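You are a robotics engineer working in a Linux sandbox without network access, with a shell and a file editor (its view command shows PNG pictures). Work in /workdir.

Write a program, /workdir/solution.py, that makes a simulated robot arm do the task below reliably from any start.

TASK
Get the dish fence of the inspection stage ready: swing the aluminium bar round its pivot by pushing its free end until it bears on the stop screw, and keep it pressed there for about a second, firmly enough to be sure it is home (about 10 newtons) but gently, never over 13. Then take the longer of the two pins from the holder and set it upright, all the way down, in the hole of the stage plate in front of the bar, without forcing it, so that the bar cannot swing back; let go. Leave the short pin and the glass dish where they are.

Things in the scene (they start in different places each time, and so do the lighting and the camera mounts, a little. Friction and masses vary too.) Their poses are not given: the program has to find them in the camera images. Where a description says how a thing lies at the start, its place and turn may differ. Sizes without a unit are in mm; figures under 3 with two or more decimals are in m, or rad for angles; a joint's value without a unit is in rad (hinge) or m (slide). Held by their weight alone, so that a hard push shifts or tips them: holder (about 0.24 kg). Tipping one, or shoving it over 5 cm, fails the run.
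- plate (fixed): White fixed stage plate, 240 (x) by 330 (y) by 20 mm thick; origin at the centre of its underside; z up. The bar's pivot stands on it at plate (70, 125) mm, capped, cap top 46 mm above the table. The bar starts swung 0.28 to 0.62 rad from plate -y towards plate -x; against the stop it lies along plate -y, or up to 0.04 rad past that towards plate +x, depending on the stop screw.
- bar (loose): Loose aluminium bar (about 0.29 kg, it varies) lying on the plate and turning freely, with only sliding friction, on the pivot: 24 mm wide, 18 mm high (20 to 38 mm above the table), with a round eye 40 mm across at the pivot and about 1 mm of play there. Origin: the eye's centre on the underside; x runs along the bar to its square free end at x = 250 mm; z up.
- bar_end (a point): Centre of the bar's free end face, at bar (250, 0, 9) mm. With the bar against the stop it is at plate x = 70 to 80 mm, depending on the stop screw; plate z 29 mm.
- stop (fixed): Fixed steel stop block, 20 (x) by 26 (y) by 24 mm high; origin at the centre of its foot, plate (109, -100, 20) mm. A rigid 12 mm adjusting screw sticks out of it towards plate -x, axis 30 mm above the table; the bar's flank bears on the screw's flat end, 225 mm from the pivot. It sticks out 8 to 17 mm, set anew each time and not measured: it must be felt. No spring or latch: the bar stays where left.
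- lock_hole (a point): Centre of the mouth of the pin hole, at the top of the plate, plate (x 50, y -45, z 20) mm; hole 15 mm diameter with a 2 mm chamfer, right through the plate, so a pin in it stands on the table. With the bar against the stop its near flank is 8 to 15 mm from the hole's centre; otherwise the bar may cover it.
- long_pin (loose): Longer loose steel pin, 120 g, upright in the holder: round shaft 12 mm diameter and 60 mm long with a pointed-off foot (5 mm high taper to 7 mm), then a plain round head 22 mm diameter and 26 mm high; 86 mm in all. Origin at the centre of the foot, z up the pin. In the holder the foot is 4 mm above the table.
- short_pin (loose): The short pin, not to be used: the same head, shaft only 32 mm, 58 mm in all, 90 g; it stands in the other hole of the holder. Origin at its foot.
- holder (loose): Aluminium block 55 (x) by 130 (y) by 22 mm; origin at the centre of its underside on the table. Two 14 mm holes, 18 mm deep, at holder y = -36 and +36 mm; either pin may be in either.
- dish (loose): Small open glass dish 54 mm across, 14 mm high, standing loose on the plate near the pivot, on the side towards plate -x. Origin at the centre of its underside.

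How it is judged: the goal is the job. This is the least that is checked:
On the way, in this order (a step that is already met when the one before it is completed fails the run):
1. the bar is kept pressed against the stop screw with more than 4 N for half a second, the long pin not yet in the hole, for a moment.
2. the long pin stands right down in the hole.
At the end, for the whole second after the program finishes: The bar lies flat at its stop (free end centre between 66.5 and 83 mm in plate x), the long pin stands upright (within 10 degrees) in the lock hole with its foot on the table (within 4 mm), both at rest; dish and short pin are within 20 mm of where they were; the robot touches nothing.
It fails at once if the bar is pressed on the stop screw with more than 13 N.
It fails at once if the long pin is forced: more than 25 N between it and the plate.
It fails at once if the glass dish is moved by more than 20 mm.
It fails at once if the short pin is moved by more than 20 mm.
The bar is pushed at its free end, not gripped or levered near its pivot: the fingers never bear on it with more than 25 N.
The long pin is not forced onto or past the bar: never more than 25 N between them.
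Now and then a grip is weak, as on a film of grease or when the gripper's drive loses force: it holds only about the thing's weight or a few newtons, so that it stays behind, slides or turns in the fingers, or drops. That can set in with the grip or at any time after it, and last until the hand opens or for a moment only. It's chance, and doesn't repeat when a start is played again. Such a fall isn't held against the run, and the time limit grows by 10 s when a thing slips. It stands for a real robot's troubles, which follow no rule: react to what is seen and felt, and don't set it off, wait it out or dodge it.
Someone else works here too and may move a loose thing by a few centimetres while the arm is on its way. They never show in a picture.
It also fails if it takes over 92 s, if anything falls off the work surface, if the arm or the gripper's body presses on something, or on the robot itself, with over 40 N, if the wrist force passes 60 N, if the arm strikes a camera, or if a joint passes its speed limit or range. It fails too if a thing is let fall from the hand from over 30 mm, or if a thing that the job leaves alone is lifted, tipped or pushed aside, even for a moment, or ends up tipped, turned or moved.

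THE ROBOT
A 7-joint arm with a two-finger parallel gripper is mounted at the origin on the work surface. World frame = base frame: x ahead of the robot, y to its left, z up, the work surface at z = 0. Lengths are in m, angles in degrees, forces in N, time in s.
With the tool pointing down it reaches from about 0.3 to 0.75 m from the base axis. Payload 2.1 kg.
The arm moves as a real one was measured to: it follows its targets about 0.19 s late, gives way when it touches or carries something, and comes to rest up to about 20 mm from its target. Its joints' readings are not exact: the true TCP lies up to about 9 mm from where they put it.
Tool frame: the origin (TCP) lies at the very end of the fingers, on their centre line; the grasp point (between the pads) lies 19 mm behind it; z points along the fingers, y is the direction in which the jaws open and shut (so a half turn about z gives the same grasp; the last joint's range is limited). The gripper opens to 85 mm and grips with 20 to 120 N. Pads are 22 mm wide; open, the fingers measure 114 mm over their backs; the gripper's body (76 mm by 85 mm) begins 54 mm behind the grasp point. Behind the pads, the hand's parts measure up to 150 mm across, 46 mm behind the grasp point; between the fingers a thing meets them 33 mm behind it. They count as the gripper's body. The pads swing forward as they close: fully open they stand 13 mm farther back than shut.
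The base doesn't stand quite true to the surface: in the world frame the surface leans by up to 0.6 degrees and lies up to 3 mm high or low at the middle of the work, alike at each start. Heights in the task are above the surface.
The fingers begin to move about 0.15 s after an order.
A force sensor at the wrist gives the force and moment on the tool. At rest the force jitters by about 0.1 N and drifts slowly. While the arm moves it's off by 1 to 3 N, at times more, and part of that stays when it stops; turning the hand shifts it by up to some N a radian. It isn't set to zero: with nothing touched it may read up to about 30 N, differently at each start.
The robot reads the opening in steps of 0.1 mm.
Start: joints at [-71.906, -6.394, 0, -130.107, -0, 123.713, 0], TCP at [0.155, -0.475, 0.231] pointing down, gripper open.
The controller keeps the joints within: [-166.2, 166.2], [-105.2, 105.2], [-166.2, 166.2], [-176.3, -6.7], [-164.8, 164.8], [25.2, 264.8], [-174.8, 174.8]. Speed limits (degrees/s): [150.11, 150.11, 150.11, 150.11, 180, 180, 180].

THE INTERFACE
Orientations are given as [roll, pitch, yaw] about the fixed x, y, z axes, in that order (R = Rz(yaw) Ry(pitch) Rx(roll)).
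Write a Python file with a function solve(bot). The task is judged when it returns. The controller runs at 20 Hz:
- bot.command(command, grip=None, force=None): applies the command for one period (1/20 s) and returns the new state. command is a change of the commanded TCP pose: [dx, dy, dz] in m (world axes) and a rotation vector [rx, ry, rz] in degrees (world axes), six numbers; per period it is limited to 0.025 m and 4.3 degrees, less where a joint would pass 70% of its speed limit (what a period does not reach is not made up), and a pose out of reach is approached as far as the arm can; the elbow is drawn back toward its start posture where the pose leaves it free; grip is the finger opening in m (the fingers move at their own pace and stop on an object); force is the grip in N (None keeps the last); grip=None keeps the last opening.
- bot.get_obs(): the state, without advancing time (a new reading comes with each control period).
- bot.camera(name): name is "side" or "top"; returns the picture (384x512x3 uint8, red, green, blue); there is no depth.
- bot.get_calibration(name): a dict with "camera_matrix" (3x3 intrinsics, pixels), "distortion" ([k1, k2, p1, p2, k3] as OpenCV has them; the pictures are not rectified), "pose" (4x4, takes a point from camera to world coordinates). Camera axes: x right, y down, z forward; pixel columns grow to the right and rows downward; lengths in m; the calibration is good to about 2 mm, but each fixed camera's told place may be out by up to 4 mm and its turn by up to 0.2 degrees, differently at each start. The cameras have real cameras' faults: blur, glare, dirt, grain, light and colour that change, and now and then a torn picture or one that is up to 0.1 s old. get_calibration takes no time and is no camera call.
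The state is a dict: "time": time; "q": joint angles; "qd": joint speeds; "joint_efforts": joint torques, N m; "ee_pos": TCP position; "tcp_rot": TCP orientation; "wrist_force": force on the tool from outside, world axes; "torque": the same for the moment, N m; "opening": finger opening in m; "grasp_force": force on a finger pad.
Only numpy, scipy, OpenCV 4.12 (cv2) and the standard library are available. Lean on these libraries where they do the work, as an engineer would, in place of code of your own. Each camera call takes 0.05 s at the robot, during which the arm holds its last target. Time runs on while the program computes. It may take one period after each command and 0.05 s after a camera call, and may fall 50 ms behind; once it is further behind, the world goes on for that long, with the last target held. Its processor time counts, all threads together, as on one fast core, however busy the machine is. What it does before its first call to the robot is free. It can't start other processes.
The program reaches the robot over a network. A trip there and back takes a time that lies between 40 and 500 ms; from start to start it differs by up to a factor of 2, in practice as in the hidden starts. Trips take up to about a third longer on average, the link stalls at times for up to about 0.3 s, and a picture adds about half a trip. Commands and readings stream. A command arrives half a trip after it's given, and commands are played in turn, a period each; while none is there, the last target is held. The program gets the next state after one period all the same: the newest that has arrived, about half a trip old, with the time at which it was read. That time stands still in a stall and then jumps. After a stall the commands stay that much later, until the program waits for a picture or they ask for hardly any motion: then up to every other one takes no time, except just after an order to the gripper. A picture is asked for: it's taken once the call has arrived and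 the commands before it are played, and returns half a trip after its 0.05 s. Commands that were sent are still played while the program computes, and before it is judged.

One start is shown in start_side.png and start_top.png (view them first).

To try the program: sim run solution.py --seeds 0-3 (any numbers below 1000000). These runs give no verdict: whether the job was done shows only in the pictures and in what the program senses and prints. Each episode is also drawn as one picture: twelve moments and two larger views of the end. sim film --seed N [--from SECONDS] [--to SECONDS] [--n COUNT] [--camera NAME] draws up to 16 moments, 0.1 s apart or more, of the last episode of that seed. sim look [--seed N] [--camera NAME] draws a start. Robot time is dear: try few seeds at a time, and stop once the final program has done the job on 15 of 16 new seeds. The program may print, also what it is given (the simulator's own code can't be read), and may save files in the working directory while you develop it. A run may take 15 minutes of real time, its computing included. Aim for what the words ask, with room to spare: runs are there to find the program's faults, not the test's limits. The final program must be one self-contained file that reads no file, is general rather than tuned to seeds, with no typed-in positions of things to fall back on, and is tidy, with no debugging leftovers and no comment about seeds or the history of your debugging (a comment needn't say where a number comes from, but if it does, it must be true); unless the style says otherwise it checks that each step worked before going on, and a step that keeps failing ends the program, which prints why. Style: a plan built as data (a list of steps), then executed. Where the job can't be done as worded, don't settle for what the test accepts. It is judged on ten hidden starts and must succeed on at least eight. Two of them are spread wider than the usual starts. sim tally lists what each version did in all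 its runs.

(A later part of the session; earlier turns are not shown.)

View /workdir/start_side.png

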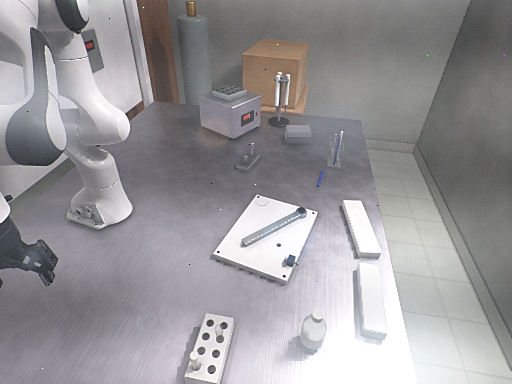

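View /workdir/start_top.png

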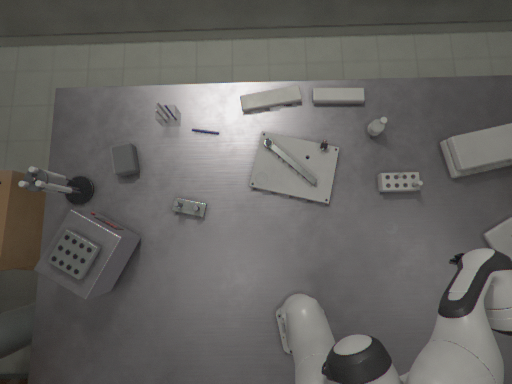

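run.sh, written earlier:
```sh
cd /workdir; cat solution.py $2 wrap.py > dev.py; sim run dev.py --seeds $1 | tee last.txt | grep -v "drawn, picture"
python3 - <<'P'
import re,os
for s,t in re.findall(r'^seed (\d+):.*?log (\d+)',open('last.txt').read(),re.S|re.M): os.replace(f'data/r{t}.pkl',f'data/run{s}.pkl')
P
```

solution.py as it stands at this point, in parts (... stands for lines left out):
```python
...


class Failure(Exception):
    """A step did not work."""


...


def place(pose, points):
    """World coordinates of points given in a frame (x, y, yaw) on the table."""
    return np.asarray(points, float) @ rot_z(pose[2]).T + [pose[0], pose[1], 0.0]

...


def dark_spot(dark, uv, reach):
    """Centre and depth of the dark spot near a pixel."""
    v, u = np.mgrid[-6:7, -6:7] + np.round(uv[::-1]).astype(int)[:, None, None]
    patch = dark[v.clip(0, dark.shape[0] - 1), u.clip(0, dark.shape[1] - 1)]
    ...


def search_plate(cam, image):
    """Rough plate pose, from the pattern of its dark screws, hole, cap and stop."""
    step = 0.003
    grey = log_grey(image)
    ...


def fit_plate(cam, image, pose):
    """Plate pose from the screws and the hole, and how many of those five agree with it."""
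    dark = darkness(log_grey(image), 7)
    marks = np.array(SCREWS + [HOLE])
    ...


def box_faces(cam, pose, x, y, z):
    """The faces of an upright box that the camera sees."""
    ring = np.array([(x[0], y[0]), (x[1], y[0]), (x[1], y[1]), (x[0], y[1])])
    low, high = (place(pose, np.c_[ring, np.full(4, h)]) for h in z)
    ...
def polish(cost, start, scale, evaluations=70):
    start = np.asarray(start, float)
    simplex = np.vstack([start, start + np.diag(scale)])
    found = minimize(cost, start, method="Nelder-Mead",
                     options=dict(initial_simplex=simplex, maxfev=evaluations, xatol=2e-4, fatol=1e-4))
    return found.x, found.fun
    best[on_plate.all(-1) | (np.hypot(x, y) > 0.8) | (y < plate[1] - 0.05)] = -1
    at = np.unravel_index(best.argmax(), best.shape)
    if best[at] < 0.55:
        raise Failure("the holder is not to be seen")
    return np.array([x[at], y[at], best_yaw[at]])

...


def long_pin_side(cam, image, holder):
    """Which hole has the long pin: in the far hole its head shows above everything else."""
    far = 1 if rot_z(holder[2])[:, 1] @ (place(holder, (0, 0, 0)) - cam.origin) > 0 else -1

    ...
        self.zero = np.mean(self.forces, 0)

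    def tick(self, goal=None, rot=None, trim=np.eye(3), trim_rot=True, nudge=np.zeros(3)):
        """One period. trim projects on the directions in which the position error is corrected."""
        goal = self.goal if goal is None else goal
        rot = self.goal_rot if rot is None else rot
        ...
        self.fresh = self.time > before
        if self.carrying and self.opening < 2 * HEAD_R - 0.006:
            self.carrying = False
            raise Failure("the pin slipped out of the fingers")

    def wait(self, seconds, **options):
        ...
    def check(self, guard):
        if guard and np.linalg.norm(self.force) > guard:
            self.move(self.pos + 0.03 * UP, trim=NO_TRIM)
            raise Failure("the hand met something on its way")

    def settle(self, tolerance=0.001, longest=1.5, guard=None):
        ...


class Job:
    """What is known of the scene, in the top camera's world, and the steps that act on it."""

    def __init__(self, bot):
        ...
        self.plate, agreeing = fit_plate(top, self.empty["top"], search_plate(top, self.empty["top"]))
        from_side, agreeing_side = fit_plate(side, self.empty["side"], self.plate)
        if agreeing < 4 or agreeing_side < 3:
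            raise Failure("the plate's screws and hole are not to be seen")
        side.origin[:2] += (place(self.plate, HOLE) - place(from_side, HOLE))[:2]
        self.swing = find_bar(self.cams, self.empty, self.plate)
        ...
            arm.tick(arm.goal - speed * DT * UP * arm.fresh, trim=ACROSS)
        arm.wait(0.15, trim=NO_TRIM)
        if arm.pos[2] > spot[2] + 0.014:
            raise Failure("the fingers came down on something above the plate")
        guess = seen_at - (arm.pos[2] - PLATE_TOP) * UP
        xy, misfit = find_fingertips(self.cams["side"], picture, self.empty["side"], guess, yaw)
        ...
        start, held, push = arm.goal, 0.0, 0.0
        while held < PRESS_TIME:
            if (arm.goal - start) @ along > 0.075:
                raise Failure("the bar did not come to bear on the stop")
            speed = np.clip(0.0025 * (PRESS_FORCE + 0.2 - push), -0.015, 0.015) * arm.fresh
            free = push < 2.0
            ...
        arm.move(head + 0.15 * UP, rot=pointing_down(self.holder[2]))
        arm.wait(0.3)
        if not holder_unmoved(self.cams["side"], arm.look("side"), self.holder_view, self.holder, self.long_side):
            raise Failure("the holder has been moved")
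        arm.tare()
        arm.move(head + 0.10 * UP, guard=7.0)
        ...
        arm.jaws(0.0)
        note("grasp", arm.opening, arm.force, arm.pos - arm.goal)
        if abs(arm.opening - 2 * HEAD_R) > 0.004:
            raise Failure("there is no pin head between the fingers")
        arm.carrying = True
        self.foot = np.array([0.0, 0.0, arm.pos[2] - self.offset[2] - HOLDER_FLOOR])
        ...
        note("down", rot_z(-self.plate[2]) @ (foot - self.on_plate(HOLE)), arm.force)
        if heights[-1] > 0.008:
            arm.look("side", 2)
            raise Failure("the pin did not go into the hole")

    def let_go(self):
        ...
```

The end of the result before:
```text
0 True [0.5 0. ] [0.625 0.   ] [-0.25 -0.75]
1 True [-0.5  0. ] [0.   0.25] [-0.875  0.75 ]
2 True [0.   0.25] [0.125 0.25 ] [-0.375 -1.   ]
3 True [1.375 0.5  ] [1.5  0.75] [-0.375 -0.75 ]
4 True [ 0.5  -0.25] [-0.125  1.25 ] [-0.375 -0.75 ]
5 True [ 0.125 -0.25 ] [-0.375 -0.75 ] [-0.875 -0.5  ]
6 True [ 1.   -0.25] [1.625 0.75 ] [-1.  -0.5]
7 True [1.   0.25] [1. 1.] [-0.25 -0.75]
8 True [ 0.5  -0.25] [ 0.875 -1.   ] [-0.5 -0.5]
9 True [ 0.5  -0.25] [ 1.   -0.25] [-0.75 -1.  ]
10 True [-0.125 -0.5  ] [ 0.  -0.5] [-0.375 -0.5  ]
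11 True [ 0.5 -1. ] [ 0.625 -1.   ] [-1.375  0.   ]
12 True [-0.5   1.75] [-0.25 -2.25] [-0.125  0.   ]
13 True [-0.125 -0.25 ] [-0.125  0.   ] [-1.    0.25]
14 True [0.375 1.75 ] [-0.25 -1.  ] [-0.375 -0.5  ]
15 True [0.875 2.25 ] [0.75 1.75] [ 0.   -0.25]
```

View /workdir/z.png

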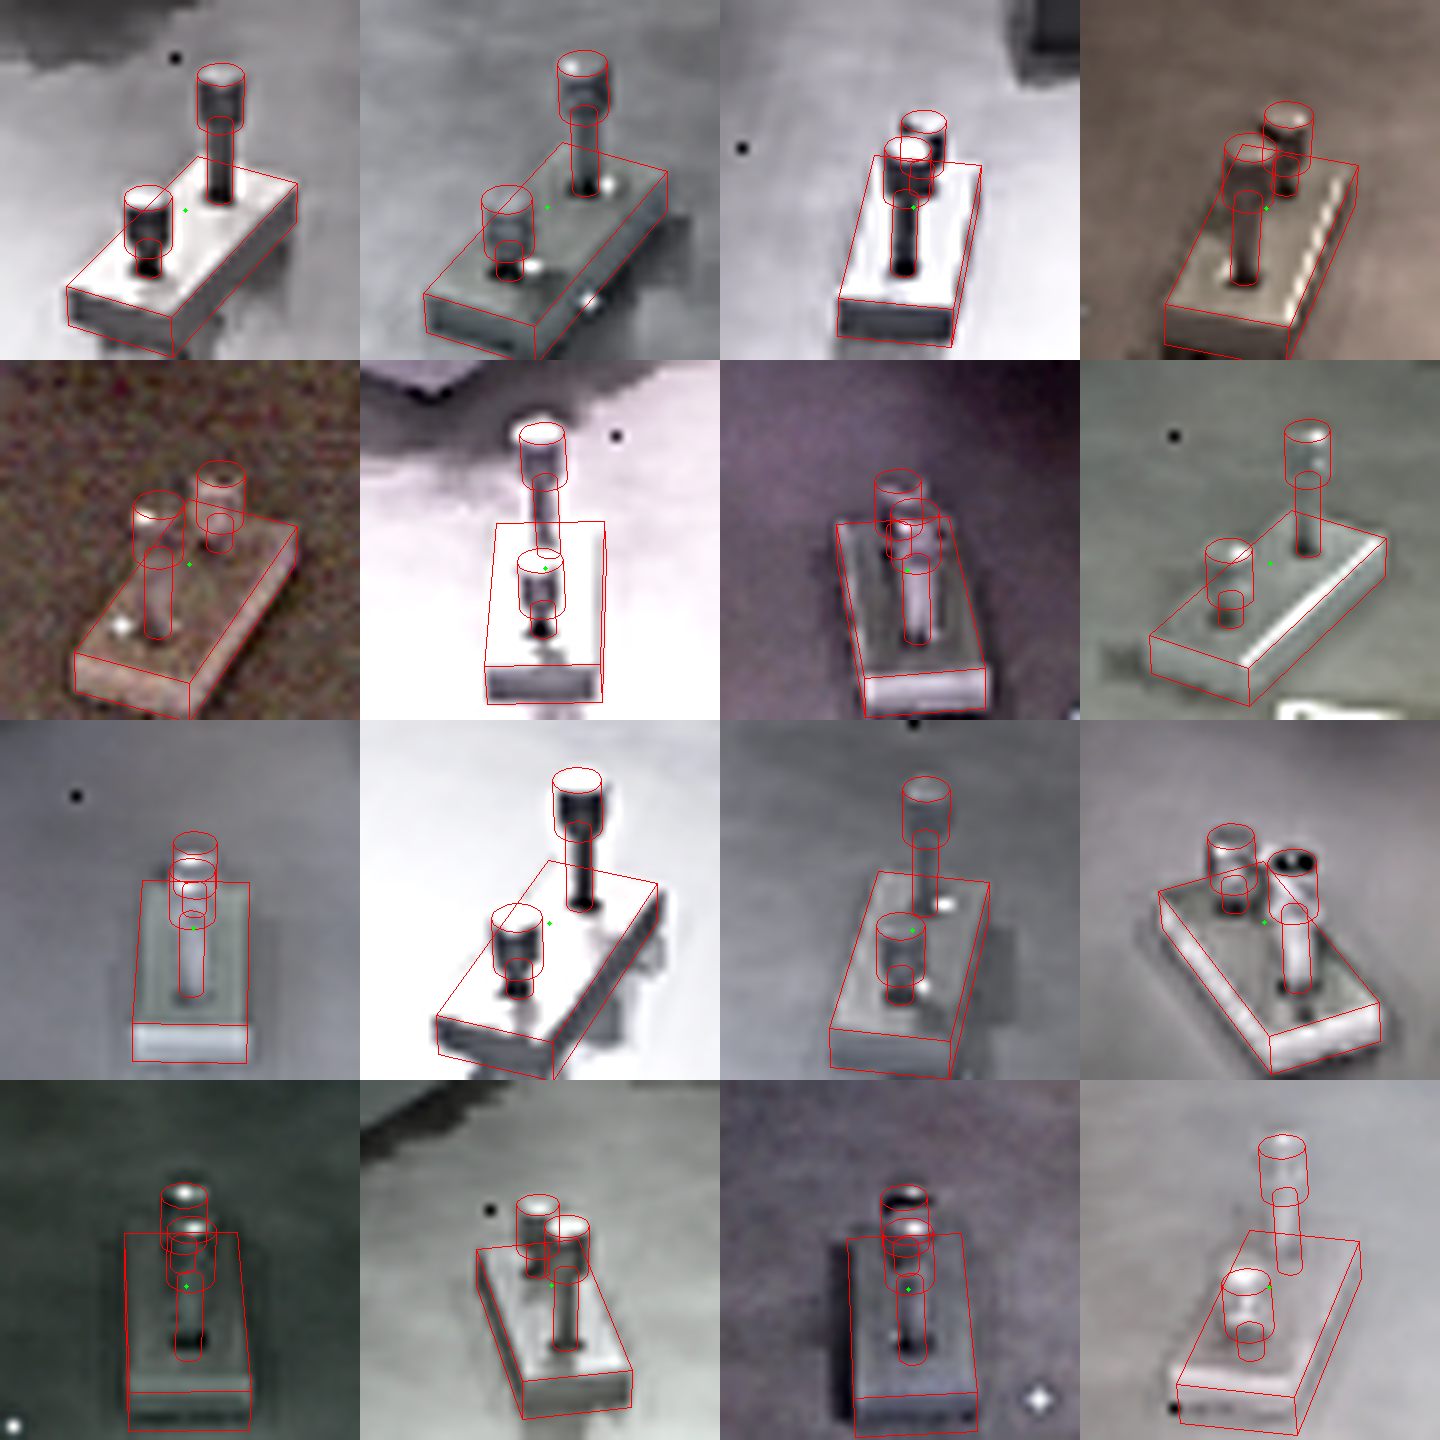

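```bash
cd /workdir; cat > solution.py <<'E'
"""Swing the dish fence against its stop, press it home, and lock it with the long pin.

The top camera places things on the table. The side camera is tied to it on the plate, and the
arm to both by one touch and one picture of the fingertips. The work itself is the list PLAN.
Lengths are in m, angles in rad, forces in N.
"""
from collections import Counter, deque, namedtuple

import cv2
import numpy as np
from scipy.ndimage import gaussian_filter1d
from scipy.optimize import least_squares, minimize
from scipy.spatial.transform import Rotation

cv2.setNumThreads(1)

# The plate and what is fixed on it, in the plate's frame.
PLATE_HALF, PLATE_TOP = (0.120, 0.165), 0.020
SCREWS = [(sx * 0.108, sy * 0.153, PLATE_TOP) for sx in (-1, 1) for sy in (-1, 1)]
HOLE = np.array([0.050, -0.045, PLATE_TOP])
PIVOT = np.array([0.070, 0.125, PLATE_TOP])
CAP, STOP = (0.070, 0.125, 0.046), (0.109, -0.100, 0.044)

# The loose things.
BAR_LENGTH, BAR_HALF, BAR_TOP = 0.250, 0.012, 0.038
HOLDER_HALF, HOLDER_TOP, HOLDER_PITCH, HOLDER_FLOOR = (0.0275, 0.065), 0.022, 0.036, 0.004
LONG_SHAFT, SHORT_SHAFT, SHAFT_R, HEAD_R, HEAD = 0.060, 0.032, 0.006, 0.011, 0.026

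# The fingers. Their dark outline is a stack of boxes: half width, thickness, from and to height.
PAD_HALF = 0.011
FINGER_BOXES = [(0.0076, 0.0085, 0.0, 0.02), (0.0076, 0.0122, 0.0086, 0.06),
                (0.0122, 0.031, 0.0454, 0.08), (0.0122, 0.058, 0.076, 0.1)]

# How the work is done.
WORK_AREA = (0.20, 0.86, -0.50, 0.66)  # x and y range searched in the pictures
PARK = np.array([0.28, -0.28, 0.22])  # here the arm is out of both cameras' way
PUSH_RADIUS = 0.225  # opposite the stop screw, so the wrist feels the force on the screw
PRESS_FORCE, PRESS_TIME = 10.0, 1.0
GRASP_HEIGHT = 0.067  # fingertips above the short pin's top: only the long pin can be caught
GRIP_FORCE, GRASP_OPENING = 60.0, 0.050
DT, TRAIL, TRIM_GAIN = 0.05, 8, 2.0

UP = np.array([0.0, 0.0, 1.0])
ALL_WAYS, SIDEWAYS, UPWAYS, NO_TRIM = np.eye(3), np.diag([1.0, 1.0, 0.0]), np.outer(UP, UP), np.zeros((3, 3))
CIRCLE = np.array([(np.cos(a), np.sin(a)) for a in np.linspace(0, 2 * np.pi, 16, endpoint=False)])


class Failure(Exception):
    """A step did not work."""


class PinLost(Failure):
    """The pin is no longer in the hand."""


# ----------------------------------------------------------------- geometry
def unit(v):
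    return v / np.linalg.norm(v)


def heading(v):
    return np.arctan2(v[1], v[0])


def rot_z(angle):
    c, s = np.cos(angle), np.sin(angle)
    return np.array([[c, -s, 0.0], [s, c, 0.0], [0.0, 0.0, 1.0]])


def pointing_down(yaw):
    return Rotation.from_euler("xyz", [np.pi, 0.0, yaw])


def place(pose, points):
    """World coordinates of points given in a frame (x, y, yaw) on the table."""
    return np.asarray(points, float) @ rot_z(pose[2]).T + [pose[0], pose[1], 0.0]


def within(pose, half, xy):
    """Whether points lie in the rectangle with these half sides about a frame's origin."""
    return (np.abs((xy - pose[:2]) @ rot_z(pose[2])[:2, :2]) < half).all(-1)


def bar_pose(plate, swing):
    return np.array([*place(plate, PIVOT)[:2], plate[2] - np.pi / 2 - swing])


def holder_seat(holder, side):
    """Where a pin's foot stands in the holder; side is +1 or -1 along the holder's y."""
    return place(holder, (0.0, side * HOLDER_PITCH, HOLDER_FLOOR))


# ------------------------------------------------------- cameras and shapes
class Camera:
    def __init__(self, calibration):
        self.K = np.array(calibration["camera_matrix"], float)
        self.distortion = np.array(calibration["distortion"], float)
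        pose = np.array(calibration["pose"], float)
        self.R, self.origin = pose[:3, :3], pose[:3, 3].copy()

    def project(self, points):
        """As cv2.projectPoints, which is too slow here because it also works out derivatives."""
        p = (np.asarray(points, float) - self.origin) @ self.R
        x, y = p[..., 0] / p[..., 2], p[..., 1] / p[..., 2]
        k1, k2, p1, p2, k3 = self.distortion
        r2 = x * x + y * y
        k = 1 + r2 * (k1 + r2 * (k2 + r2 * k3))
        u = x * k + 2 * p1 * x * y + p2 * (r2 + 2 * x * x)
        v = y * k + 2 * p2 * x * y + p1 * (r2 + 2 * y * y)
        return np.stack([u * self.K[0, 0] + self.K[0, 2], v * self.K[1, 1] + self.K[1, 2]], -1)

    def sample(self, image, points):
        return pixels_at(image, self.project(points))

    def across(self, point):
        """The level direction at right angles to the line of sight, to the right in the picture."""
        return unit(np.cross(point - self.origin, UP))

    def mask(self, image, faces, grow=0):
        """The pixels that the faces cover, grown by some pixels."""
        mask = np.zeros(image.shape[:2], np.uint8)
        for face in faces:
            fill_hull(mask, self.project(face), 1)
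        return cv2.dilate(mask, np.ones((2 * grow + 1, 2 * grow + 1))) > 0


def pixels_at(image, uv):
    return cv2.remap(image, uv.astype(np.float32), None, cv2.INTER_LINEAR, borderMode=cv2.BORDER_REPLICATE)


def fill_hull(canvas, uv, value):
    cv2.fillConvexPoly(canvas, cv2.convexHull(np.round(uv * 16).astype(np.int32)), value, shift=4)


def table_grid(step, z):
    """Points over the work area at height z: rows run along x, columns along y."""
    x, y = np.meshgrid(np.arange(*WORK_AREA[:2], step), np.arange(*WORK_AREA[2:], step), indexing="ij")
    return np.stack([x, y, np.full_like(x, z)], -1)


def box_faces(cam, pose, x, y, z):
    """The faces of an upright box that the camera sees."""
    ring = np.array([(x[0], y[0]), (x[1], y[0]), (x[1], y[1]), (x[0], y[1])])
    low, high = (place(pose, np.c_[ring, np.full(4, h)]) for h in z)
    sides = [np.array([low[a - 1], low[a], high[a], high[a - 1]]) for a in range(4)]
    facing = np.cross(low - np.roll(low, 1, 0), UP) * (cam.origin - low)
    return [side for side, seen in zip(sides, facing.sum(1) > 0) if seen] + [high]


def pin_faces(foot, shaft=LONG_SHAFT, axis=UP, sunk=0.0):
    """Shaft, head and head top of a pin, as points whose hulls are their outlines."""
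    across = unit(np.cross(axis, (1.0, 0.0, 0.0) if abs(axis[2]) > 0.5 else UP))
    ring = CIRCLE @ np.array([across, np.cross(axis, across)])

    def solid(*sections):
        return np.vstack([foot + axis * along + ring * radius for along, radius in sections])

    tip = [(sunk, SHAFT_R)] if sunk else [(0.0, 0.0035), (0.005, SHAFT_R)]
    return [solid(*tip, (shaft, SHAFT_R)), solid((shaft, HEAD_R), (shaft + HEAD, HEAD_R)),
            solid((shaft + HEAD, HEAD_R))]


def holder_faces(cam, holder, long_side):
    faces = box_faces(cam, holder, *((-half, half) for half in HOLDER_HALF), (0.0, HOLDER_TOP))
    for side in sorted((-1, 1), key=lambda s: -np.linalg.norm(holder_seat(holder, s) - cam.origin)):
        shaft = LONG_SHAFT if side == long_side else SHORT_SHAFT
        faces += pin_faces(holder_seat(holder, side), shaft, sunk=HOLDER_TOP - HOLDER_FLOOR)
    return faces


def finger_parts(rot, opening):
    """The boxes of both fingers, from the TCP, in world axes; the two tips come first."""
    back = 0.013 * (opening / 0.085) ** 2
    return [rot.apply([(x, side * (opening / 2 + y), -back - z)
                       for x in (-wide, wide) for y in (0.0, thick) for z in (low, high)])
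            for wide, thick, low, high in FINGER_BOXES for side in (-1, 1)]


# ---------------------------------------------------------- picture fitting
def log_grey(image):
    return np.log(image.mean(2) + 10.0).astype(np.float32)


def change(image, before):
    """The picture in per cent of an earlier one, so that what has not changed is an even grey."""
    return 100 * (cv2.GaussianBlur(image, (0, 0), 0.5) + 10) / (cv2.GaussianBlur(before, (0, 0), 0.5) + 10)


def edge_strength(image):
    smooth = cv2.GaussianBlur(np.sqrt(image), (0, 0), 0.7)
    return np.sqrt((cv2.Sobel(smooth, -1, 1, 0) ** 2 + cv2.Sobel(smooth, -1, 0, 1) ** 2).sum(2))


def darkness(grey, size):
    kernel = cv2.getStructuringElement(cv2.MORPH_ELLIPSE, (size, size))
    return cv2.morphologyEx(cv2.GaussianBlur(grey, (0, 0), 0.6), cv2.MORPH_BLACKHAT, kernel)


def shifted(image, offset):
    """image(p + offset), the offset in rows and columns."""
    move = np.array([[1, 0, -round(offset[1])], [0, 1, -round(offset[0])]], np.float32)
    return cv2.warpAffine(image, move, image.shape[::-1], flags=cv2.INTER_NEAREST)


def polish(cost, start, scale, evaluations=60):
    start = np.asarray(start, float)
    options = dict(initial_simplex=np.vstack([start, start + np.diag(scale)]), maxfev=evaluations,
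                   xatol=2e-4, fatol=1e-4)
    found = minimize(cost, start, method="Nelder-Mead", options=options)
    return found.x, found.fun


class Patch:
    """The part of a picture round some points, explained by a smooth background and plain faces."""
    FINE = 4

    def __init__(self, cam, image, points, margin, terms=6):
        uv = cam.project(points)
        self.cam = cam
        self.low = np.maximum(np.floor(uv.min(0) - margin).astype(int), 0)
        high = np.ceil(uv.max(0) + margin).astype(int)
        part = np.sqrt(image[self.low[1]:high[1], self.low[0]:high[0]])
        self.shape = part.shape[:2]
        self.pixels = cv2.GaussianBlur(part, (0, 0), 0.5).reshape(-1, 3).astype(float)
        v, u = (g.ravel() for g in np.mgrid[-1:1:self.shape[0] * 1j, -1:1:self.shape[1] * 1j])
        self.smooth = np.array([np.ones_like(u), u, v, u * u, u * v, v * v])[:terms]
        self.plain = self.residual(self.smooth)

    def residual(self, basis):
        colours = np.linalg.solve(basis @ basis.T + 1e-3 * np.eye(len(basis)), basis @ self.pixels)
        return np.sqrt(((self.pixels - basis.T @ colours) ** 2).sum(1) + 0.05).sum()

    def misfit(self, faces):
        """Share of the contrast left unexplained. Faces go back to front; a list is one colour."""
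        labels = np.zeros((self.shape[0] * self.FINE, self.shape[1] * self.FINE), np.uint8)
        for k, face in enumerate(faces, 1):
            for part in face if isinstance(face, list) else [face]:
                fill_hull(labels, (self.cam.project(part) - self.low + 0.5) * self.FINE - 0.5, k)
        masks = [cv2.resize((labels == k).astype(np.float32), self.shape[::-1], interpolation=cv2.INTER_AREA)
                 for k in range(1, len(faces) + 1)]
        soft = [cv2.GaussianBlur(mask, (0, 0), 0.7).ravel() for mask in masks]
        return self.residual(np.vstack([self.smooth, soft])) / self.plain


def snap_to_edges(cam, image, faces, shifts):
    """Of the world shifts offered, the one that lays the faces' outlines on the picture's edges."""
    points, normals = [], []
    for face in faces:
        hull = cv2.convexHull(cam.project(face).astype(np.float32))[:, 0]
        for a, b in zip(hull, np.roll(hull, -1, 0)):
            count = int(2 * np.linalg.norm(b - a))
            points += [a + (b - a) * (k + 0.5) / count for k in range(count)]
            normals += [unit(b - a)[::-1] * (1, -1) for _ in range(count)]
    centre = np.vstack(faces).mean(0)
    uv = np.array(points) + (cam.project(centre + shifts) - cam.project(centre))[:, None]
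    grey, step = cv2.GaussianBlur(np.sqrt(image.mean(2)), (0, 0), 0.5), 0.6 * np.array(normals)
    return shifts[np.sqrt(np.abs(pixels_at(grey, uv + step) - pixels_at(grey, uv - step))).mean(1).argmax()]


def span(first, second, reach_first, reach_second, step):
    """A grid of shifts along two directions."""
    return np.array([a * first + b * second for a in np.arange(-reach_first, reach_first + 1e-6, step)
                     for b in np.arange(-reach_second, reach_second + 1e-6, step)])


# ----------------------------------------------------------- finding things
def search_plate(cam, image):
    """Rough plate pose, from the pattern of its dark screws, hole, cap and stop."""
    step, grey = 0.003, log_grey(image)
    small, large = darkness(grey, 7), darkness(grey, 15)
    marks = [(p, small) for p in SCREWS + [HOLE]] + [(p, large) for p in (CAP, STOP)]
    maps = [np.sqrt(cv2.GaussianBlur(cam.sample(dark, table_grid(step, p[2])), (0, 0), 1.2).clip(0, 0.25))
            for p, dark in marks]
    grid, found = table_grid(step, 0.0), []
    for yaw in np.radians(np.arange(-60, 60.1, 1.5)):
        score = sum(np.log(shifted(m, (rot_z(yaw) @ p)[:2] / step) + 0.1) for m, (p, _) in zip(maps, marks))
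        at = np.unravel_index(score.argmax(), score.shape)
        found.append((score[at], *grid[at][:2], yaw))
    return np.array(max(found)[1:])


def dark_spot(dark, uv, reach):
    """Centre and depth of the dark spot near a pixel."""
    v, u = np.mgrid[-6:7, -6:7] + np.round(uv[::-1]).astype(int)[:, None, None]
    patch = dark[v.clip(0, dark.shape[0] - 1), u.clip(0, dark.shape[1] - 1)]
    for _ in range(4):
        near = patch * np.clip(reach + 0.5 - np.hypot(u - uv[0], v - uv[1]), 0, 1)
        weight = np.maximum(near - 0.3 * near.max(), 1e-9)
        uv = np.array([(weight * u).sum(), (weight * v).sum()]) / weight.sum()
    return uv, near.max()


def fit_plate(cam, image, pose):
    """Plate pose from the screws and the hole, and how many of those five agree with it."""
    dark, marks = darkness(log_grey(image), 7), np.array(SCREWS + [HOLE])
    for reach in (3.0, 2.2):
        spots = [dark_spot(dark, uv, reach) for uv in cam.project(place(pose, marks))]
        seen = np.array([uv for uv, _ in spots])
        clear = np.array([depth > 0.04 for _, depth in spots])

        def error(p):
            return ((cam.project(place(p, marks)) - seen) * clear[:, None]).ravel()

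        pose = least_squares(error, pose, loss="cauchy", f_scale=0.4, x_scale=[0.003, 0.003, 0.02]).x
    return pose, int((clear & (np.linalg.norm(error(pose).reshape(-1, 2), axis=1) < 1.0)).sum())


def find_bar(cams, images, plate):
    """The bar's swing from plate -y, from the straight edges along its flanks."""
    swings, along = np.arange(-0.10, 0.85, 0.004), np.linspace(0.06, 0.24, 40)

    def lines(y):
        points = np.c_[along, np.full(len(along), y), np.full(len(along), BAR_TOP)]
        return np.array([place(bar_pose(plate, swing), points) for swing in swings])

    score = 0.0
    for side in (-1, 1):
        inner, outer = lines(side * (BAR_HALF - 0.002)), lines(side * (BAR_HALF + 0.002))
        for name, image in images.items():
            grey = log_grey(image)
            edge = cams[name].sample(grey, inner) - cams[name].sample(grey, outer)
            score = score + np.sqrt(np.abs(np.median(edge, 1)) + 1e-3)
    return swings[score.argmax()]


def search_holder(cam, image, plate):
    """Rough holder pose: a rectangle of its size, brighter than the table, left of the plate."""
    step = 0.003
    grid = table_grid(step, HOLDER_TOP)
    xy = grid[..., :2]
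    allowed = (~within(plate, np.add(PLATE_HALF, 0.02), xy) & (np.linalg.norm(xy, axis=-1) < 0.8)
               & (xy[..., 1] > plate[1] - 0.05))
    gx, gy = np.gradient(cv2.GaussianBlur(cam.sample(log_grey(image), grid), (0, 0), 0.8))
    found = []
    for yaw in np.radians(np.arange(-90, 90, 6)):
        axes, score = rot_z(yaw)[:2, :2].T, 0.0
        for a in (0, 1):
            slope = (gx * float(axes[a, 0]) + gy * float(axes[a, 1])).clip(-0.04, 0.04)
            end = axes[1 - a][::-1] * 0.9 * HOLDER_HALF[1 - a] / step
            kernel = np.zeros((45, 45), np.float32)
            cv2.line(kernel, np.round(22 - end).astype(int), np.round(22 + end).astype(int), 1.0)
            edge = cv2.filter2D(slope, -1, kernel / kernel.sum())
            for sign in (-1, 1):
                score = score + np.sqrt(np.maximum(-sign * shifted(edge, sign * axes[a] * HOLDER_HALF[a] / step), 0))
        at = np.unravel_index((score * allowed).argmax(), allowed.shape)
        found.append((score[at], *xy[at], yaw))
    if max(found)[0] < 0.55:
        raise Failure("the holder is not to be seen")
    return np.array(max(found)[1:])


def long_pin_side(cam, image, holder):
    """Which hole has the long pin: in the far hole its head shows above everything else."""
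    far = max((-1, 1), key=lambda side: np.linalg.norm(holder_seat(holder, side) - cam.origin))

    def head(side, shaft):
        return pin_faces(holder_seat(holder, side), shaft)[1:]

    edges, tall = edge_strength(image), head(far, LONG_SHAFT)
    free = ~cam.mask(image, holder_faces(cam, holder, -far), 2)
    table = np.median(edges[free & cam.mask(image, tall, 7) & ~cam.mask(image, tall, 3)])
    others = cam.mask(image, head(far, SHORT_SHAFT) + head(-far, SHORT_SHAFT) + head(-far, LONG_SHAFT))
    share = (edges[free & cam.mask(image, tall)].mean() - table) / (edges[others].mean() - table)
    note("share", share)
    return far if share > 0.27 else -far


def find_holder(cams, images, plate, long_side=None):
    """The holder's pose and, unless that is known, the side with the long pin."""
    top, side = cams["top"], cams["side"]
    holder = search_holder(top, images["top"], plate)
    patch = Patch(top, images["top"], np.vstack(holder_faces(top, holder, 1)), 6)
    holder, _ = polish(lambda pose: patch.misfit(holder_faces(top, pose, 1)), holder, [0.003, 0.003, 0.04])
    long_side = long_side or long_pin_side(side, images["side"], holder)
    level = span(*np.eye(3)[:2], 0.006, 0.006, 0.001)
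    holder[:2] += snap_to_edges(top, images["top"], holder_faces(top, holder, long_side), level)[:2]
    upright = span(side.across(holder_seat(holder, long_side)), UP, 0.008, 0.004, 0.0005)
    holder[:2] += snap_to_edges(side, images["side"], holder_faces(side, holder, long_side), upright)[:2]
    return holder, long_side


def unmoved(cam, image, before, faces):
    """Whether what the faces stand for still shows where it did in the earlier picture."""
    uv, reach = cam.project(np.vstack(faces)), 10
    (u0, v0), (u1, v1) = np.floor(uv.min(0)).astype(int), np.ceil(uv.max(0)).astype(int) + 1
    match = cv2.matchTemplate(edge_strength(image)[v0 - reach:v1 + reach, u0 - reach:u1 + reach],
                              edge_strength(before)[v0:v1, u0:u1], cv2.TM_CCOEFF_NORMED)
    note("match", match[reach, reach], match.max())
    return match[reach, reach] > max(0.5, match.max() - 0.02)


def find_fingers(cam, image, before, tcp, rot, opening, reach):
    """The level shift of the fingers from where they are expected, and the misfit there."""
    ratio = np.minimum(change(image, before), 70.0)  # a shadow is not as dark as the fingers
    parts = finger_parts(rot, opening)

    def cost_near(centre, margin):
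        patch = Patch(cam, ratio, np.vstack(parts[:2]) + tcp + (*centre, 0.0), margin, terms=1)
        return lambda shift: patch.misfit([[part + tcp + (*shift, 0.0) for part in parts]])

    rough = min(span(*np.eye(2), 0.6 * reach, reach, 0.004), key=cost_near((0.0, 0.0), 5))
    shift, misfit = polish(cost_near(rough, 4), rough, [0.002, 0.003])
    return np.r_[shift, 0.0], misfit


def find_held_pin(cam, image, before, foot, axis, fingers):
    """Foot and axis of the pin in the hand, which can shift and turn only in the pads' plane."""
    ratio, across = change(image, before), cam.across(foot)
    grip = foot + axis * (LONG_SHAFT + HEAD / 2)

    def pose(p):
        tilted = Rotation.from_rotvec(np.cross(UP, across) * p[1]).apply(axis)
        return grip + p[0] * across - tilted * (LONG_SHAFT + HEAD / 2 + p[2]), tilted

    def cost_within(poses, margin):
        points = np.vstack([[tip, tip + 0.035 * tilted] for tip, tilted in map(pose, poses)])
        patch = Patch(cam, ratio, points, margin, terms=3)
        return lambda p: patch.misfit([pin_faces(pose(p)[0], axis=pose(p)[1])[:2], fingers])

    upright = [(x, 0.0, 0.0) for x in np.arange(-0.012, 0.0121, 0.003)]
    turned = [(x, tilt, 0.005) for x in (-0.007, 0.0, 0.007) for tilt in np.arange(-0.8, 0.81, 0.08)]
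    fits = []
    for guesses in (upright, turned):
        rough = min(guesses, key=cost_within(guesses, 4))
        p, misfit = polish(cost_within([rough], 5), rough, [0.002, 0.03, 0.004], 80)
        note("held", p, misfit)
        fits.append((misfit, *pose(p)))
        if misfit < 0.6:
            break
    return min(fits, key=lambda fit: fit[0])


# ---------------------------------------------------------------------- arm
class Arm:
    """Leads the TCP along a goal; an integral trim takes out what friction and sag leave."""

    def __init__(self, bot):
        self.bot = bot
        self.grip = None
        self.carrying = False
        self.fresh = True  # false while the link stalls and the readings stand still
        self.forces = deque(maxlen=6)
        self.read(bot.get_obs())
        self.zero = self.forces[-1]
        self.goal, self.goal_rot = self.pos, self.rot
        self.trail = deque([(self.goal, self.goal_rot)] * TRAIL, maxlen=TRAIL)

    def read(self, state):
        self.time, self.opening = state["time"], state["opening"]
        self.pos = np.array(state["ee_pos"])
        self.rot = Rotation.from_euler("xyz", state["tcp_rot"], degrees=True)
        self.forces.append(np.array(state["wrist_force"]))

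    @property
    def force(self):
        return (self.forces[-1] + self.forces[-2]) / 2 - self.zero

    def tare(self):
        self.zero = np.mean(self.forces, 0)

    def tick(self, goal=None, rot=None, trim=ALL_WAYS, nudge=0.0):
        """One period. trim projects on the directions in which the position error is corrected."""
        goal = self.goal if goal is None else goal
        rot = self.goal_rot if rot is None else rot
        step, turn = goal - self.goal + nudge, (rot * self.goal_rot.inv()).as_rotvec()
        (early, early_rot), (due, due_rot), (late, late_rot) = (self.trail[k] for k in (0, 2, 4))
        calm = np.linalg.norm(late - early) < 0.018 and (late_rot * early_rot.inv()).magnitude() < 0.04
        if self.fresh and calm and trim.any():
            step = step + TRIM_GAIN * DT * np.clip(trim @ (due - self.pos), -0.006, 0.006)
            turn = turn + 0.75 * TRIM_GAIN * DT * np.clip((due_rot * self.rot.inv()).as_rotvec(), -0.03, 0.03)
        self.goal, self.goal_rot = goal, rot
        self.trail.append((goal, rot))
        before = self.time
        self.read(self.bot.command([*step, *np.degrees(turn)], grip=self.grip, force=GRIP_FORCE))
        self.fresh = self.time > before
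        if self.carrying and self.opening < 0.015:
            self.carrying = False
            raise PinLost("the pin slipped out of the fingers")

    def creep(self, velocity, trim):
        """One period of a move led by feel, which pauses while there are no new readings."""
        self.tick(self.goal + velocity * DT * self.fresh, trim=trim)

    def wait(self, seconds, trim=ALL_WAYS):
        for _ in range(round(seconds / DT)):
            self.tick(trim=trim)

    def move(self, *points, rot=None, speed=0.35, trim=ALL_WAYS, guard=None):
        """A smooth move through the points, given up if the force passes the guard."""
        path = np.vstack([self.goal, *points])
        lengths = np.r_[0, np.cumsum(np.linalg.norm(np.diff(path, axis=0), axis=1) + 1e-9)]
        start_rot = self.goal_rot
        turn = np.zeros(3) if rot is None else (rot * start_rot.inv()).as_rotvec()
        seconds = max(1.57 * lengths[-1] / speed, np.sqrt(5.5 * lengths[-1]), 1.3 * np.linalg.norm(turn), 0.2)
        shares = (1 - np.cos(np.linspace(0, np.pi, int(seconds / DT) + 2)[1:])) / 2
        goals = np.array([np.interp(shares * lengths[-1], lengths, axis) for axis in path.T]).T
        if len(points) > 1:
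            goals[:-1] = gaussian_filter1d(goals, 2.0, axis=0, mode="nearest")[:-1]
        for share, goal in zip(shares, goals):
            self.tick(goal, Rotation.from_rotvec(turn * share) * start_rot, trim)
            self.check(guard)

    def check(self, guard):
        if guard and np.linalg.norm(self.force) > guard:
            self.move(self.pos + 0.02 * UP, trim=NO_TRIM)
            raise Failure("the hand met something on its way")

    def settle(self, longest=1.5, guard=None):
        for k in range(round(longest / DT)):
            self.tick()
            self.check(guard)
            if k >= 6 and np.linalg.norm(self.goal - self.pos) < 0.0012:
                break

    def touch_down(self, expected):
        """Go down until something bears, which should be at about this TCP height."""
        self.tare()
        while self.force[2] < 2.5:
            if self.pos[2] < expected - 0.02:
                raise Failure("nothing was felt on the way down")
            self.creep(-UP * (0.025 if self.pos[2] > expected + 0.022 else 0.01), SIDEWAYS)
        self.wait(0.15, NO_TRIM)

    def unload(self):
        """Give way until the hand hardly presses on anything."""
        for _ in range(50):
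            if np.linalg.norm(self.force - UP) < 1.2:
                break
            self.creep(np.clip(0.004 * (self.force - UP), -0.015, 0.015), NO_TRIM)

    def rise(self, height, speed=0.35):
        """Go straight up after going down, making up for the joints' friction changing sides."""
        for _ in range(4):
            self.tick(trim=NO_TRIM, nudge=(0.006 * UP - 0.003 * unit(SIDEWAYS @ self.pos)) / 4)
        self.move(self.goal + height * UP, speed=speed, trim=SIDEWAYS)

    def jaws(self, opening):
        """Open the fingers, or shut them gently, and wait until they stand still."""
        for self.grip in np.arange(self.opening, max(opening, 0.016), -0.002):
            self.tick(trim=NO_TRIM)
        self.grip = opening
        self.wait(0.4, NO_TRIM)
        for _ in range(15):
            before = self.opening
            self.wait(2 * DT, NO_TRIM)
            if self.fresh and abs(self.opening - before) < 0.0003:
                break

    def look(self, name):
        """The median of three pictures, which is rid of some grain and of a torn one."""
        pictures = [self.bot.camera(name) for _ in range(3)]
        self.read(self.bot.get_obs())
        self.trail.extend([(self.goal, self.goal_rot)] * TRAIL)
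        return np.median(pictures, 0).astype(np.float32)


# ---------------------------------------------------------------------- job
def note(*words):
    print("      ", *[np.round(w, 4) if not isinstance(w, str) else w for w in words])


class Job:
    """What is known of the scene, in the top camera's world, and the steps that act on it."""

    def __init__(self, bot):
        self.arm = Arm(bot)
        self.cams = {name: Camera(bot.get_calibration(name)) for name in ("top", "side")}
        self.offset = np.zeros(3)  # the arm's reading less the place in the pictures
        self.views = None  # the latest pictures with the arm out of the way
        self.plate = self.swing = self.holder = self.long_side = None
        self.foot = self.axis = None  # the held pin, in the tool frame
        self.misses = 0

    def on_plate(self, point):
        return place(self.plate, point) + self.offset

    def beside_bar(self, swing, gap, height):
        return place(bar_pose(self.plate, swing), (PUSH_RADIUS, -BAR_HALF - PAD_HALF - gap, height)) + self.offset

    def facing_camera(self, point):
        """Pointing down with the jaws along the side camera's line of sight."""
        return pointing_down(heading(self.cams["side"].across(point)))

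    def stand_back(self):
        """Take the arm out of the cameras' way, if it is not, and take new pictures."""
        arm = self.arm
        if arm.goal[0] > PARK[0] or arm.goal[1] > PARK[1]:
            arm.move(arm.goal + max(0.0, 0.17 - arm.goal[2]) * UP, PARK, rot=pointing_down(heading(PARK)), speed=0.45)
            arm.wait(0.2)
        self.views = {name: arm.look(name) for name in self.cams}

    def survey(self):
        top, side = self.cams["top"], self.cams["side"]
        self.stand_back()
        plate, agreeing = fit_plate(top, self.views["top"], search_plate(top, self.views["top"]))
        from_side, agreeing_side = fit_plate(side, self.views["side"], plate)
        if min(agreeing, agreeing_side) < 3:
            raise Failure("the plate's screws and hole are not to be seen")
        side.origin += place(plate, HOLE) - place(from_side, HOLE)
        self.plate, self.swing = plate, find_bar(self.cams, self.views, plate)
        note("plate", self.plate, agreeing, agreeing_side, "swing", self.swing)

    def touch_plate(self):
        """See the shut fingers behind the bar and stand them on the plate: this gives the offset."""
        arm = self.arm
        spot = self.beside_bar(self.swing, 0.03, PLATE_TOP)
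        arm.grip = 0.0
        arm.move(spot + 0.16 * UP, spot + 0.045 * UP, rot=pointing_down(self.plate[2]), speed=0.45)
        arm.wait(0.5)
        picture, seen_at, seen_rot = arm.look("side"), arm.pos, arm.rot
        arm.touch_down(spot[2])
        offset = (arm.pos[2] - PLATE_TOP) * UP
        arm.unload()
        if offset[2] > 0.014:
            raise Failure("the fingers came down on something above the plate")
        shift, misfit = find_fingers(self.cams["side"], picture, self.views["side"], seen_at - offset, seen_rot, 0.0, 0.02)
        note("offset", offset - shift, misfit)
        if misfit > 0.7:
            raise Failure("the fingertips are not to be seen")
        self.offset = offset - shift

    def swing_bar(self):
        """Push the free end round to just short of the stop."""
        arm, height = self.arm, PLATE_TOP + 0.0065
        arm.move(np.r_[arm.goal[:2], self.offset[2] + height - 0.002], trim=NO_TRIM)
        swings = np.linspace(max(self.swing, 0.05), 0.05, 8)
        arm.move(*[self.beside_bar(swing, 0.0, height) for swing in swings], speed=0.06, guard=7.0)
        arm.wait(0.5)

    def press_bar(self):
        arm, along = self.arm, rot_z(self.plate[2])[:, 0]
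        arm.tare()
        held = push = 0.0
        deadline = arm.time + 10.0
        while held < PRESS_TIME and arm.time < deadline and (arm.pos - self.on_plate(PIVOT)) @ along < -0.004:
            arm.creep(along * np.clip(0.0025 * (PRESS_FORCE + 0.2 - push), -0.014, 0.014), UPWAYS * (push < 1.5))
            push = -arm.force @ along
            held = held + DT * arm.fresh if abs(push - PRESS_FORCE) < 1.0 else 0.0
        note("pressed", push, (arm.pos - self.on_plate((0, 0, 0))) @ along, arm.pos[2] - self.offset[2])
        arm.move(np.r_[(arm.pos - 0.015 * along)[:2], arm.goal[2] + 0.005], speed=0.1, trim=NO_TRIM)
        arm.wait(0.15, NO_TRIM)
        if held < PRESS_TIME:
            raise Failure("the bar did not come to bear on the stop")

    def check_bar(self):
        self.stand_back()
        self.swing = find_bar(self.cams, self.views, self.plate)
        note("swing", self.swing)
        if self.swing > 0.05:
            raise Failure("the bar is not at its stop")

    def find_pin(self):
        self.holder, self.long_side = find_holder(self.cams, self.views, self.plate, self.long_side)
        note("holder", self.holder, self.long_side)

    def reach_pin(self):
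        """Bring the open fingers down round the head, and centre the pads on it by sight."""
        arm, cam = self.arm, self.cams["side"]
        seat = holder_seat(self.holder, self.long_side)
        below = SIDEWAYS @ seat + self.offset
        arm.grip = GRASP_OPENING
        arm.move(below + 0.15 * UP, rot=self.facing_camera(seat), speed=0.45)
        arm.wait(0.4)
        if not unmoved(cam, arm.look("side"), self.views["side"], holder_faces(cam, self.holder, self.long_side)):
            raise Failure("the holder has been moved")
        arm.tare()
        arm.move(below + 0.103 * UP, speed=0.08, guard=6.0)
        arm.wait(0.4)
        picture = arm.look("side")
        shift, misfit = find_fingers(cam, picture, self.views["side"], arm.pos - self.offset, arm.rot, arm.opening, 0.012)
        note("fingers", shift, misfit)
        if misfit < 0.7:
            below -= cam.across(seat) * (shift @ cam.across(seat))
        arm.move(below + GRASP_HEIGHT * UP, speed=0.03, guard=6.0)
        arm.settle(guard=6.0)

    def take_pin(self):
        arm = self.arm
        arm.look("side")
        arm.jaws(0.0)
        note("grasp", arm.opening, arm.force, arm.pos - arm.goal)
        if abs(arm.opening - 2 * HEAD_R) > 0.005:
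            arm.jaws(GRASP_OPENING)
            raise Failure("there is no pin head between the fingers")
        arm.carrying = True
        self.foot = (arm.pos[2] - self.offset[2] - HOLDER_FLOOR) * UP
        self.axis = -UP
        arm.rise(0.03, speed=0.04)
        arm.move(arm.goal + 0.04 * UP)

    def hold_pin_at(self, *points, speed=0.3):
        """Move the pin's foot through the points, ending with the pin upright and the jaws in the line of sight."""
        facing = self.facing_camera(self.on_plate(HOLE))
        rot = Rotation.align_vectors([UP, facing.apply((0, 1, 0))], [self.axis, (0, 1, 0)], [np.inf, 1.0])[0]
        self.arm.move(*[point - rot.apply(self.foot) for point in points], rot=rot, speed=speed)

    def carry_pin(self):
        """Bring the pin over the plate, midway between the dish and the pivot."""
        self.hold_pin_at(self.on_plate((0.01, 0.15, 0.07)), self.on_plate((-0.01, HOLE[1], 0.048)))

    def measure_pin(self):
        """See how the pin sits in the fingers, against the bare plate."""
        arm, cam = self.arm, self.cams["side"]
        self.hold_pin_at(self.on_plate((-0.01, HOLE[1], 0.048)))
        arm.wait(0.5)
        picture = arm.look("side")
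        tcp = arm.pos - self.offset
        fingers = [part + tcp for part in finger_parts(arm.rot, arm.opening)]
        misfit, foot, axis = find_held_pin(cam, picture, self.views["side"], tcp + arm.rot.apply(self.foot),
                                           arm.rot.apply(self.axis), fingers)
        if misfit > 0.85:
            raise Failure("the pin is not to be seen in the hand")
        self.foot = arm.rot.inv().apply(foot - tcp)
        if axis @ arm.rot.apply(self.axis) < np.cos(0.05):
            self.axis = arm.rot.inv().apply(axis)

    def insert_pin(self):
        """Lower the pin with a light force, giving way sideways, until it stands on something."""
        arm = self.arm
        self.hold_pin_at(self.on_plate(HOLE + (-0.0005, 0.0, 0.028)), speed=0.08)
        arm.settle(1.0)
        arm.tare()
        heights, touched, deadline = deque(maxlen=8), False, arm.time + 9.0
        while arm.time < deadline:
            force = arm.force
            touched = touched or np.linalg.norm(force) > 2.0
            sideways = SIDEWAYS @ force
            give = 0.002 * sideways * max(0.0, 1 - 1.0 / (np.linalg.norm(sideways) + 1e-9))
            arm.creep(give - UP * np.clip(0.002 * (9.0 - force[2]), -0.012, 0.012), NO_TRIM if touched else SIDEWAYS)
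            foot = arm.pos + arm.rot.apply(self.foot)
            heights.append(foot[2] - self.offset[2])
            if (force[2] > 6.0 and np.ptp(heights) < 0.0004) or heights[-1] < -0.01:
                break
        note("down", rot_z(-self.plate[2]) @ (foot - self.on_plate(HOLE)), arm.force)
        arm.unload()
        if heights[-1] > PLATE_TOP / 2:
            arm.look("side")
            arm.rise(0.048 - heights[-1])
            raise Failure("the pin did not go into the hole")

    def let_go(self):
        arm = self.arm
        arm.carrying = False
        arm.jaws(GRASP_OPENING)
        arm.rise(0.05, speed=0.1)

    def check_pin(self):
        self.stand_back()


# A step that fails sends the plan back to the step named beside it, at most `tries` - 1 times.
Step = namedtuple("Step", "action back_to tries")
PLAN = [
    Step(Job.survey, Job.survey, 3),
    Step(Job.touch_plate, Job.survey, 3),
    Step(Job.swing_bar, Job.survey, 3),
    Step(Job.press_bar, Job.survey, 3),
    Step(Job.check_bar, Job.touch_plate, 3),
    Step(Job.find_pin, Job.check_bar, 3),
    Step(Job.reach_pin, Job.check_bar, 4),
    Step(Job.take_pin, Job.check_bar, 3),
    Step(Job.carry_pin, Job.check_bar, 3),
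    Step(Job.measure_pin, Job.measure_pin, 3),
    Step(Job.insert_pin, Job.measure_pin, 3),
    Step(Job.let_go, Job.check_bar, 2),
    Step(Job.check_pin, Job.check_bar, 2),
]


def solve(bot):
    job, failures, index = Job(bot), Counter(), 0
    actions = [step.action for step in PLAN]
    while index < len(PLAN):
        step = PLAN[index]
        print(f"{job.arm.time:5.1f} s  {step.action.__name__}")
        try:
            step.action(job)
            index += 1
        except Failure as failure:
            print(f"         failed: {failure}")
            failures[index] += 1
            if isinstance(failure, PinLost):
                job.stand_back()
                return
            if failures[index] >= step.tries:
                print(f"Giving up: {step.action.__name__} failed {step.tries} times; last: {failure}.")
                return
            index = actions.index(step.back_to)
    print("Done: the bar is at its stop and the long pin stands in the lock hole.")
E
sed -i 's/| grep -v "drawn, picture"/| grep -v "drawn, picture\\|printed:" | python3 fmt.py/' run.sh
cat > fmt.py <<'E'
import sys,re
for l in sys.stdin:
    l=re.sub(r'\s+',' ',l.strip()).replace("peaks (forces smoothed over 0.04 s; joint_speed as a share of its limit):","")
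    print(('\n\n' if l.startswith('seed') else ' | ')+l,end='')
E
python3 -c "
from sh import *
import time
for s in (0,1,3):
    d=load(s);c=d['cams']['side'];off=d['job']['offset']
    o,im=pics(d,'show_pin')[-1];b=pics(d,'reach_pin')[0][1];R=Rotation.from_euler('xyz',o['tcp_rot'],degrees=True);t=o['ee_pos']-off
    t0=time.process_time();find_held_pin(c,im,b,t+R.apply(d['job']['foot']),R.apply(-UP),[p+t for p in finger_parts(R,.02)]);print(time.process_time()-t0)
    o,im=pics(d,'take_pin')[0];R=Rotation.from_euler('xyz',o['tcp_rot'],degrees=True);print(find_fingers(c,im,pics(d,'survey')[0][1],o['ee_pos']-off,R,o['opening'],.012))
"; bash run.sh 2-7
```

```text
       held [ 0.0038  0.0177 -0.0003] 0.2534
0.04810205699999992
(array([-0.00162676,  0.0007876 ,  0.        ]), np.float64(0.44323531487745166))
       held [-0.0018  0.0087 -0.0015] 0.2938
0.045304674999999905
(array([-0.00135509, -0.00029013,  0.        ]), np.float64(0.43937613205998455))
       held [ 0.0092  0.0291 -0.0025] 0.2628
0.040842521000000076
(array([-0.00181797,  0.00689263,  0.        ]), np.float64(0.40295929011054293))


seed 2: ran (52.69 s, 0.71 s of it while the program computed) |  {'wrist_N': 11.14, 'joint_speed': 0.35} | 0.0 s survey | plate [ 0.5189 -0.0245 -0.2283] 5 5 swing 0.468 | 1.2 s touch_plate | offset [-0.0019 -0.0092 0.0045] 0.3435 | 8.3 s swing_bar | 12.7 s press_bar | pressed 9.8155 0.0494 0.0279 | 17.2 s check_bar | swing -0.032 | 20.3 s find_pin | share -0.0011 | holder [0.5324 0.4333 0.0141] -1 | 20.3 s reach_pin | match 0.999 0.999 | fingers [-0.0031 -0.0014 0. ] 0.2409 | 29.8 s take_pin | grasp 0.02 [-0.4709 -0.3541 0.4165] [ 0.001 0.0009 -0.0006] | 33.7 s carry_pin | 36.2 s measure_pin | held [0.0025 0.0055 0.0029] 0.2442 | 37.6 s insert_pin | down [ 0.0001 0.0007 -0.0213] [-1.7539 1.0905 6.7357] | 46.6 s let_go | 48.3 s check_pin | Done: the bar is at its stop and the long pin stands in the lock hole. | log 31191795

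seed 3: ran (48.48 s, 0.61 s of it while the program computed) |  {'wrist_N': 10.84, 'joint_speed': 0.4} | 0.0 s survey | plate [ 0.5582 -0.0886 0.0468] 5 5 swing 0.472 | 0.9 s touch_plate | offset [-0.0005 -0.0059 0.005 ] 0.3112 | 7.7 s swing_bar | 12.0 s press_bar | pressed 9.7112 0.048 0.0277 | 16.4 s check_bar | swing -0.012 | 19.2 s find_pin | share -0.0109 | holder [ 0.5555 0.3027 -0.1381] -1 | 19.2 s reach_pin | match 0.9773 0.9773 | fingers [-0.0029 0.0003 0. ] 0.2697 | 26.7 s take_pin | grasp 0.02 [-0.6106 -0.6607 3.8308] [-0. 0.0002 -0.0007] | 30.4 s carry_pin | 32.6 s measure_pin | held [ 0.0006 -0.0112 0.0025] 0.1975 | 33.8 s insert_pin | down [ 0.0013 -0.0004 -0.0206] [-1.3659 0.4301 6.4688] | 42.9 s let_go | 44.5 s check_pin | Done: the bar is at its stop and the long pin stands in the lock hole. | log 32521626

seed 4: ran (57.35 s, 0.9 s of it while the program computed) |  {'wrist_N': 22.85, 'joint_speed': 0.37} | 0.0 s survey | plate [ 0.5675 -0.0679 -0.239 ] 5 5 swing 0.488 | 1.1 s touch_plate | offset [ 0.0066 -0.0077 0.0047] 0.5409 | 8.3 s swing_bar | 12.8 s press_bar | pressed 10.1212 0.0448 0.0277 | 17.1 s check_bar | swing -0.012 | 20.1 s find_pin | share -0.0897 | holder [ 0.486 0.2602 -0.2086] -1 | 20.1 s reach_pin | match 0.9508 0.9508 | fingers [-0.002 -0.0015 0. ] 0.504 | 28.2 s take_pin | grasp 0.02 [-0.4064 -0.6336 0.4797] [0.0014 0.0015 0.0001] | 32.1 s carry_pin | 34.2 s measure_pin | held [ 0.0107 0.3011 -0.0425] 0.3219 | 35.5 s insert_pin | down [-0.0051 0.0017 0.0441] [-3.1397 0.7683 6.48 ] | failed: the pin did not go into the hole | 40.9 s measure_pin | held [-0.0208 -0.3605 0.0233] 0.7131 | held [-0.0074 -0.1506 0.0067] 0.6785 | 42.5 s insert_pin | down [-0.0114 0.0001 0.018 ] [-5.3214 1.8746 6.4904] | failed: the pin did not go into the hole | 48.4 s measure_pin | held [ 0.0004 0.0063 -0.0033] 0.6345 | held [-0.0033 -0.071 -0.0032] 0.6033 | 49.9 s insert_pin | down [-0.0068 0. 0.0218] [-3.3007 0.6381 6.2326] | failed: the pin did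 not go into the hole | Giving up: insert_pin failed 3 times; last: the pin did not go into the hole. | log 30291488

seed 5: ran (51.66 s, 0.53 s of it while the program computed) |  {'wrist_N': 11.34, 'joint_speed': 0.37} | 0.0 s survey | plate [ 0.5256 0.117 -0.1219] 5 5 swing 0.468 | 1.0 s touch_plate | offset [ 0.0058 -0.0112 0.0039] 0.4342 | 8.5 s swing_bar | 13.0 s press_bar | pressed 9.969 0.052 0.0275 | 17.8 s check_bar | swing -0.04 | 21.0 s find_pin | share 1.3592 | holder [0.3994 0.4197 0.1351] 1 | 21.0 s reach_pin | match 0.9807 0.9807 | fingers [-0.0033 -0.0034 0. ] 0.5011 | 29.5 s take_pin | grasp 0.0201 [-0.2051 -0.0978 0.9117] [0.0007 0.0014 0.0007] | 33.2 s carry_pin | 35.6 s measure_pin | held [ 0.0009 0.0318 -0.0002] 0.2551 | 36.9 s insert_pin | down [ 0.0009 0.0003 -0.0182] [-1.3754 -0.1534 6.3473] | 45.7 s let_go | 47.3 s check_pin | Done: the bar is at its stop and the long pin stands in the lock hole. | log 31121740

seed 6: ran (50.22 s, 0.69 s of it while the program computed) |  {'wrist_N': 11.12, 'joint_speed': 0.4} | 0.0 s survey | plate [ 0.5192 -0.0696 -0.0664] 5 5 swing 0.632 | 0.9 s touch_plate | offset [ 0.0032 -0.0076 0.0046] 0.4684 | 7.6 s swing_bar | 12.9 s press_bar | pressed 9.8155 0.0459 0.0275 | 17.4 s check_bar | swing -0.008 | 20.1 s find_pin | share 0.0369 | holder [0.3735 0.3211 0.3514] -1 | 20.1 s reach_pin | match 0.9846 0.9846 | fingers [-0.0026 0.0005 0. ] 0.4285 | 27.6 s take_pin | grasp 0.02 [-0.3678 -0.4463 0.6764] [0.002 0.0007 0. ] | 31.3 s carry_pin | 33.7 s measure_pin | held [-0.0113 -0.2414 0.0007] 0.3464 | 34.9 s insert_pin | down [ 0. -0.0009 -0.017 ] [-0.1329 -0.1582 6.5136] | 44.5 s let_go | 46.2 s check_pin | Done: the bar is at its stop and the long pin stands in the lock hole. | log 33921476

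seed 7: ran (49.63 s, 0.62 s of it while the program computed) |  {'wrist_N': 11.16, 'joint_speed': 0.35} | 0.0 s survey | plate [ 0.5903 0.1125 -0.1497] 5 5 swing 0.528 | 0.8 s touch_plate | offset [ 0.0058 -0.0076 0.004 ] 0.5684 | 8.2 s swing_bar | 12.9 s press_bar | pressed 10.3937 0.045 0.0271 | 16.8 s check_bar | swing -0.016 | 19.8 s find_pin | share 0.8835 | holder [ 0.4786 0.3901 -0.4179] 1 | 19.8 s reach_pin | match 0.9945 0.9945 | fingers [-0.0022 0.0018 0. ] 0.4696 | 27.7 s take_pin | grasp 0.0201 [-0.2591 -0.5367 3.4699] [-0.0006 0.0001 -0.0004] | 31.4 s carry_pin | 33.5 s measure_pin | held [ 0.0041 0.0234 -0.0014] 0.3196 | 34.7 s insert_pin | down [ 0.0008 0. -0.0168] [-1.0737 -0.3464 6.292 ] | 43.6 s let_go | 45.3 s check_pin | Done: the bar is at its stop and the long pin stands in the lock hole. | log 29951531 | 6 run
```

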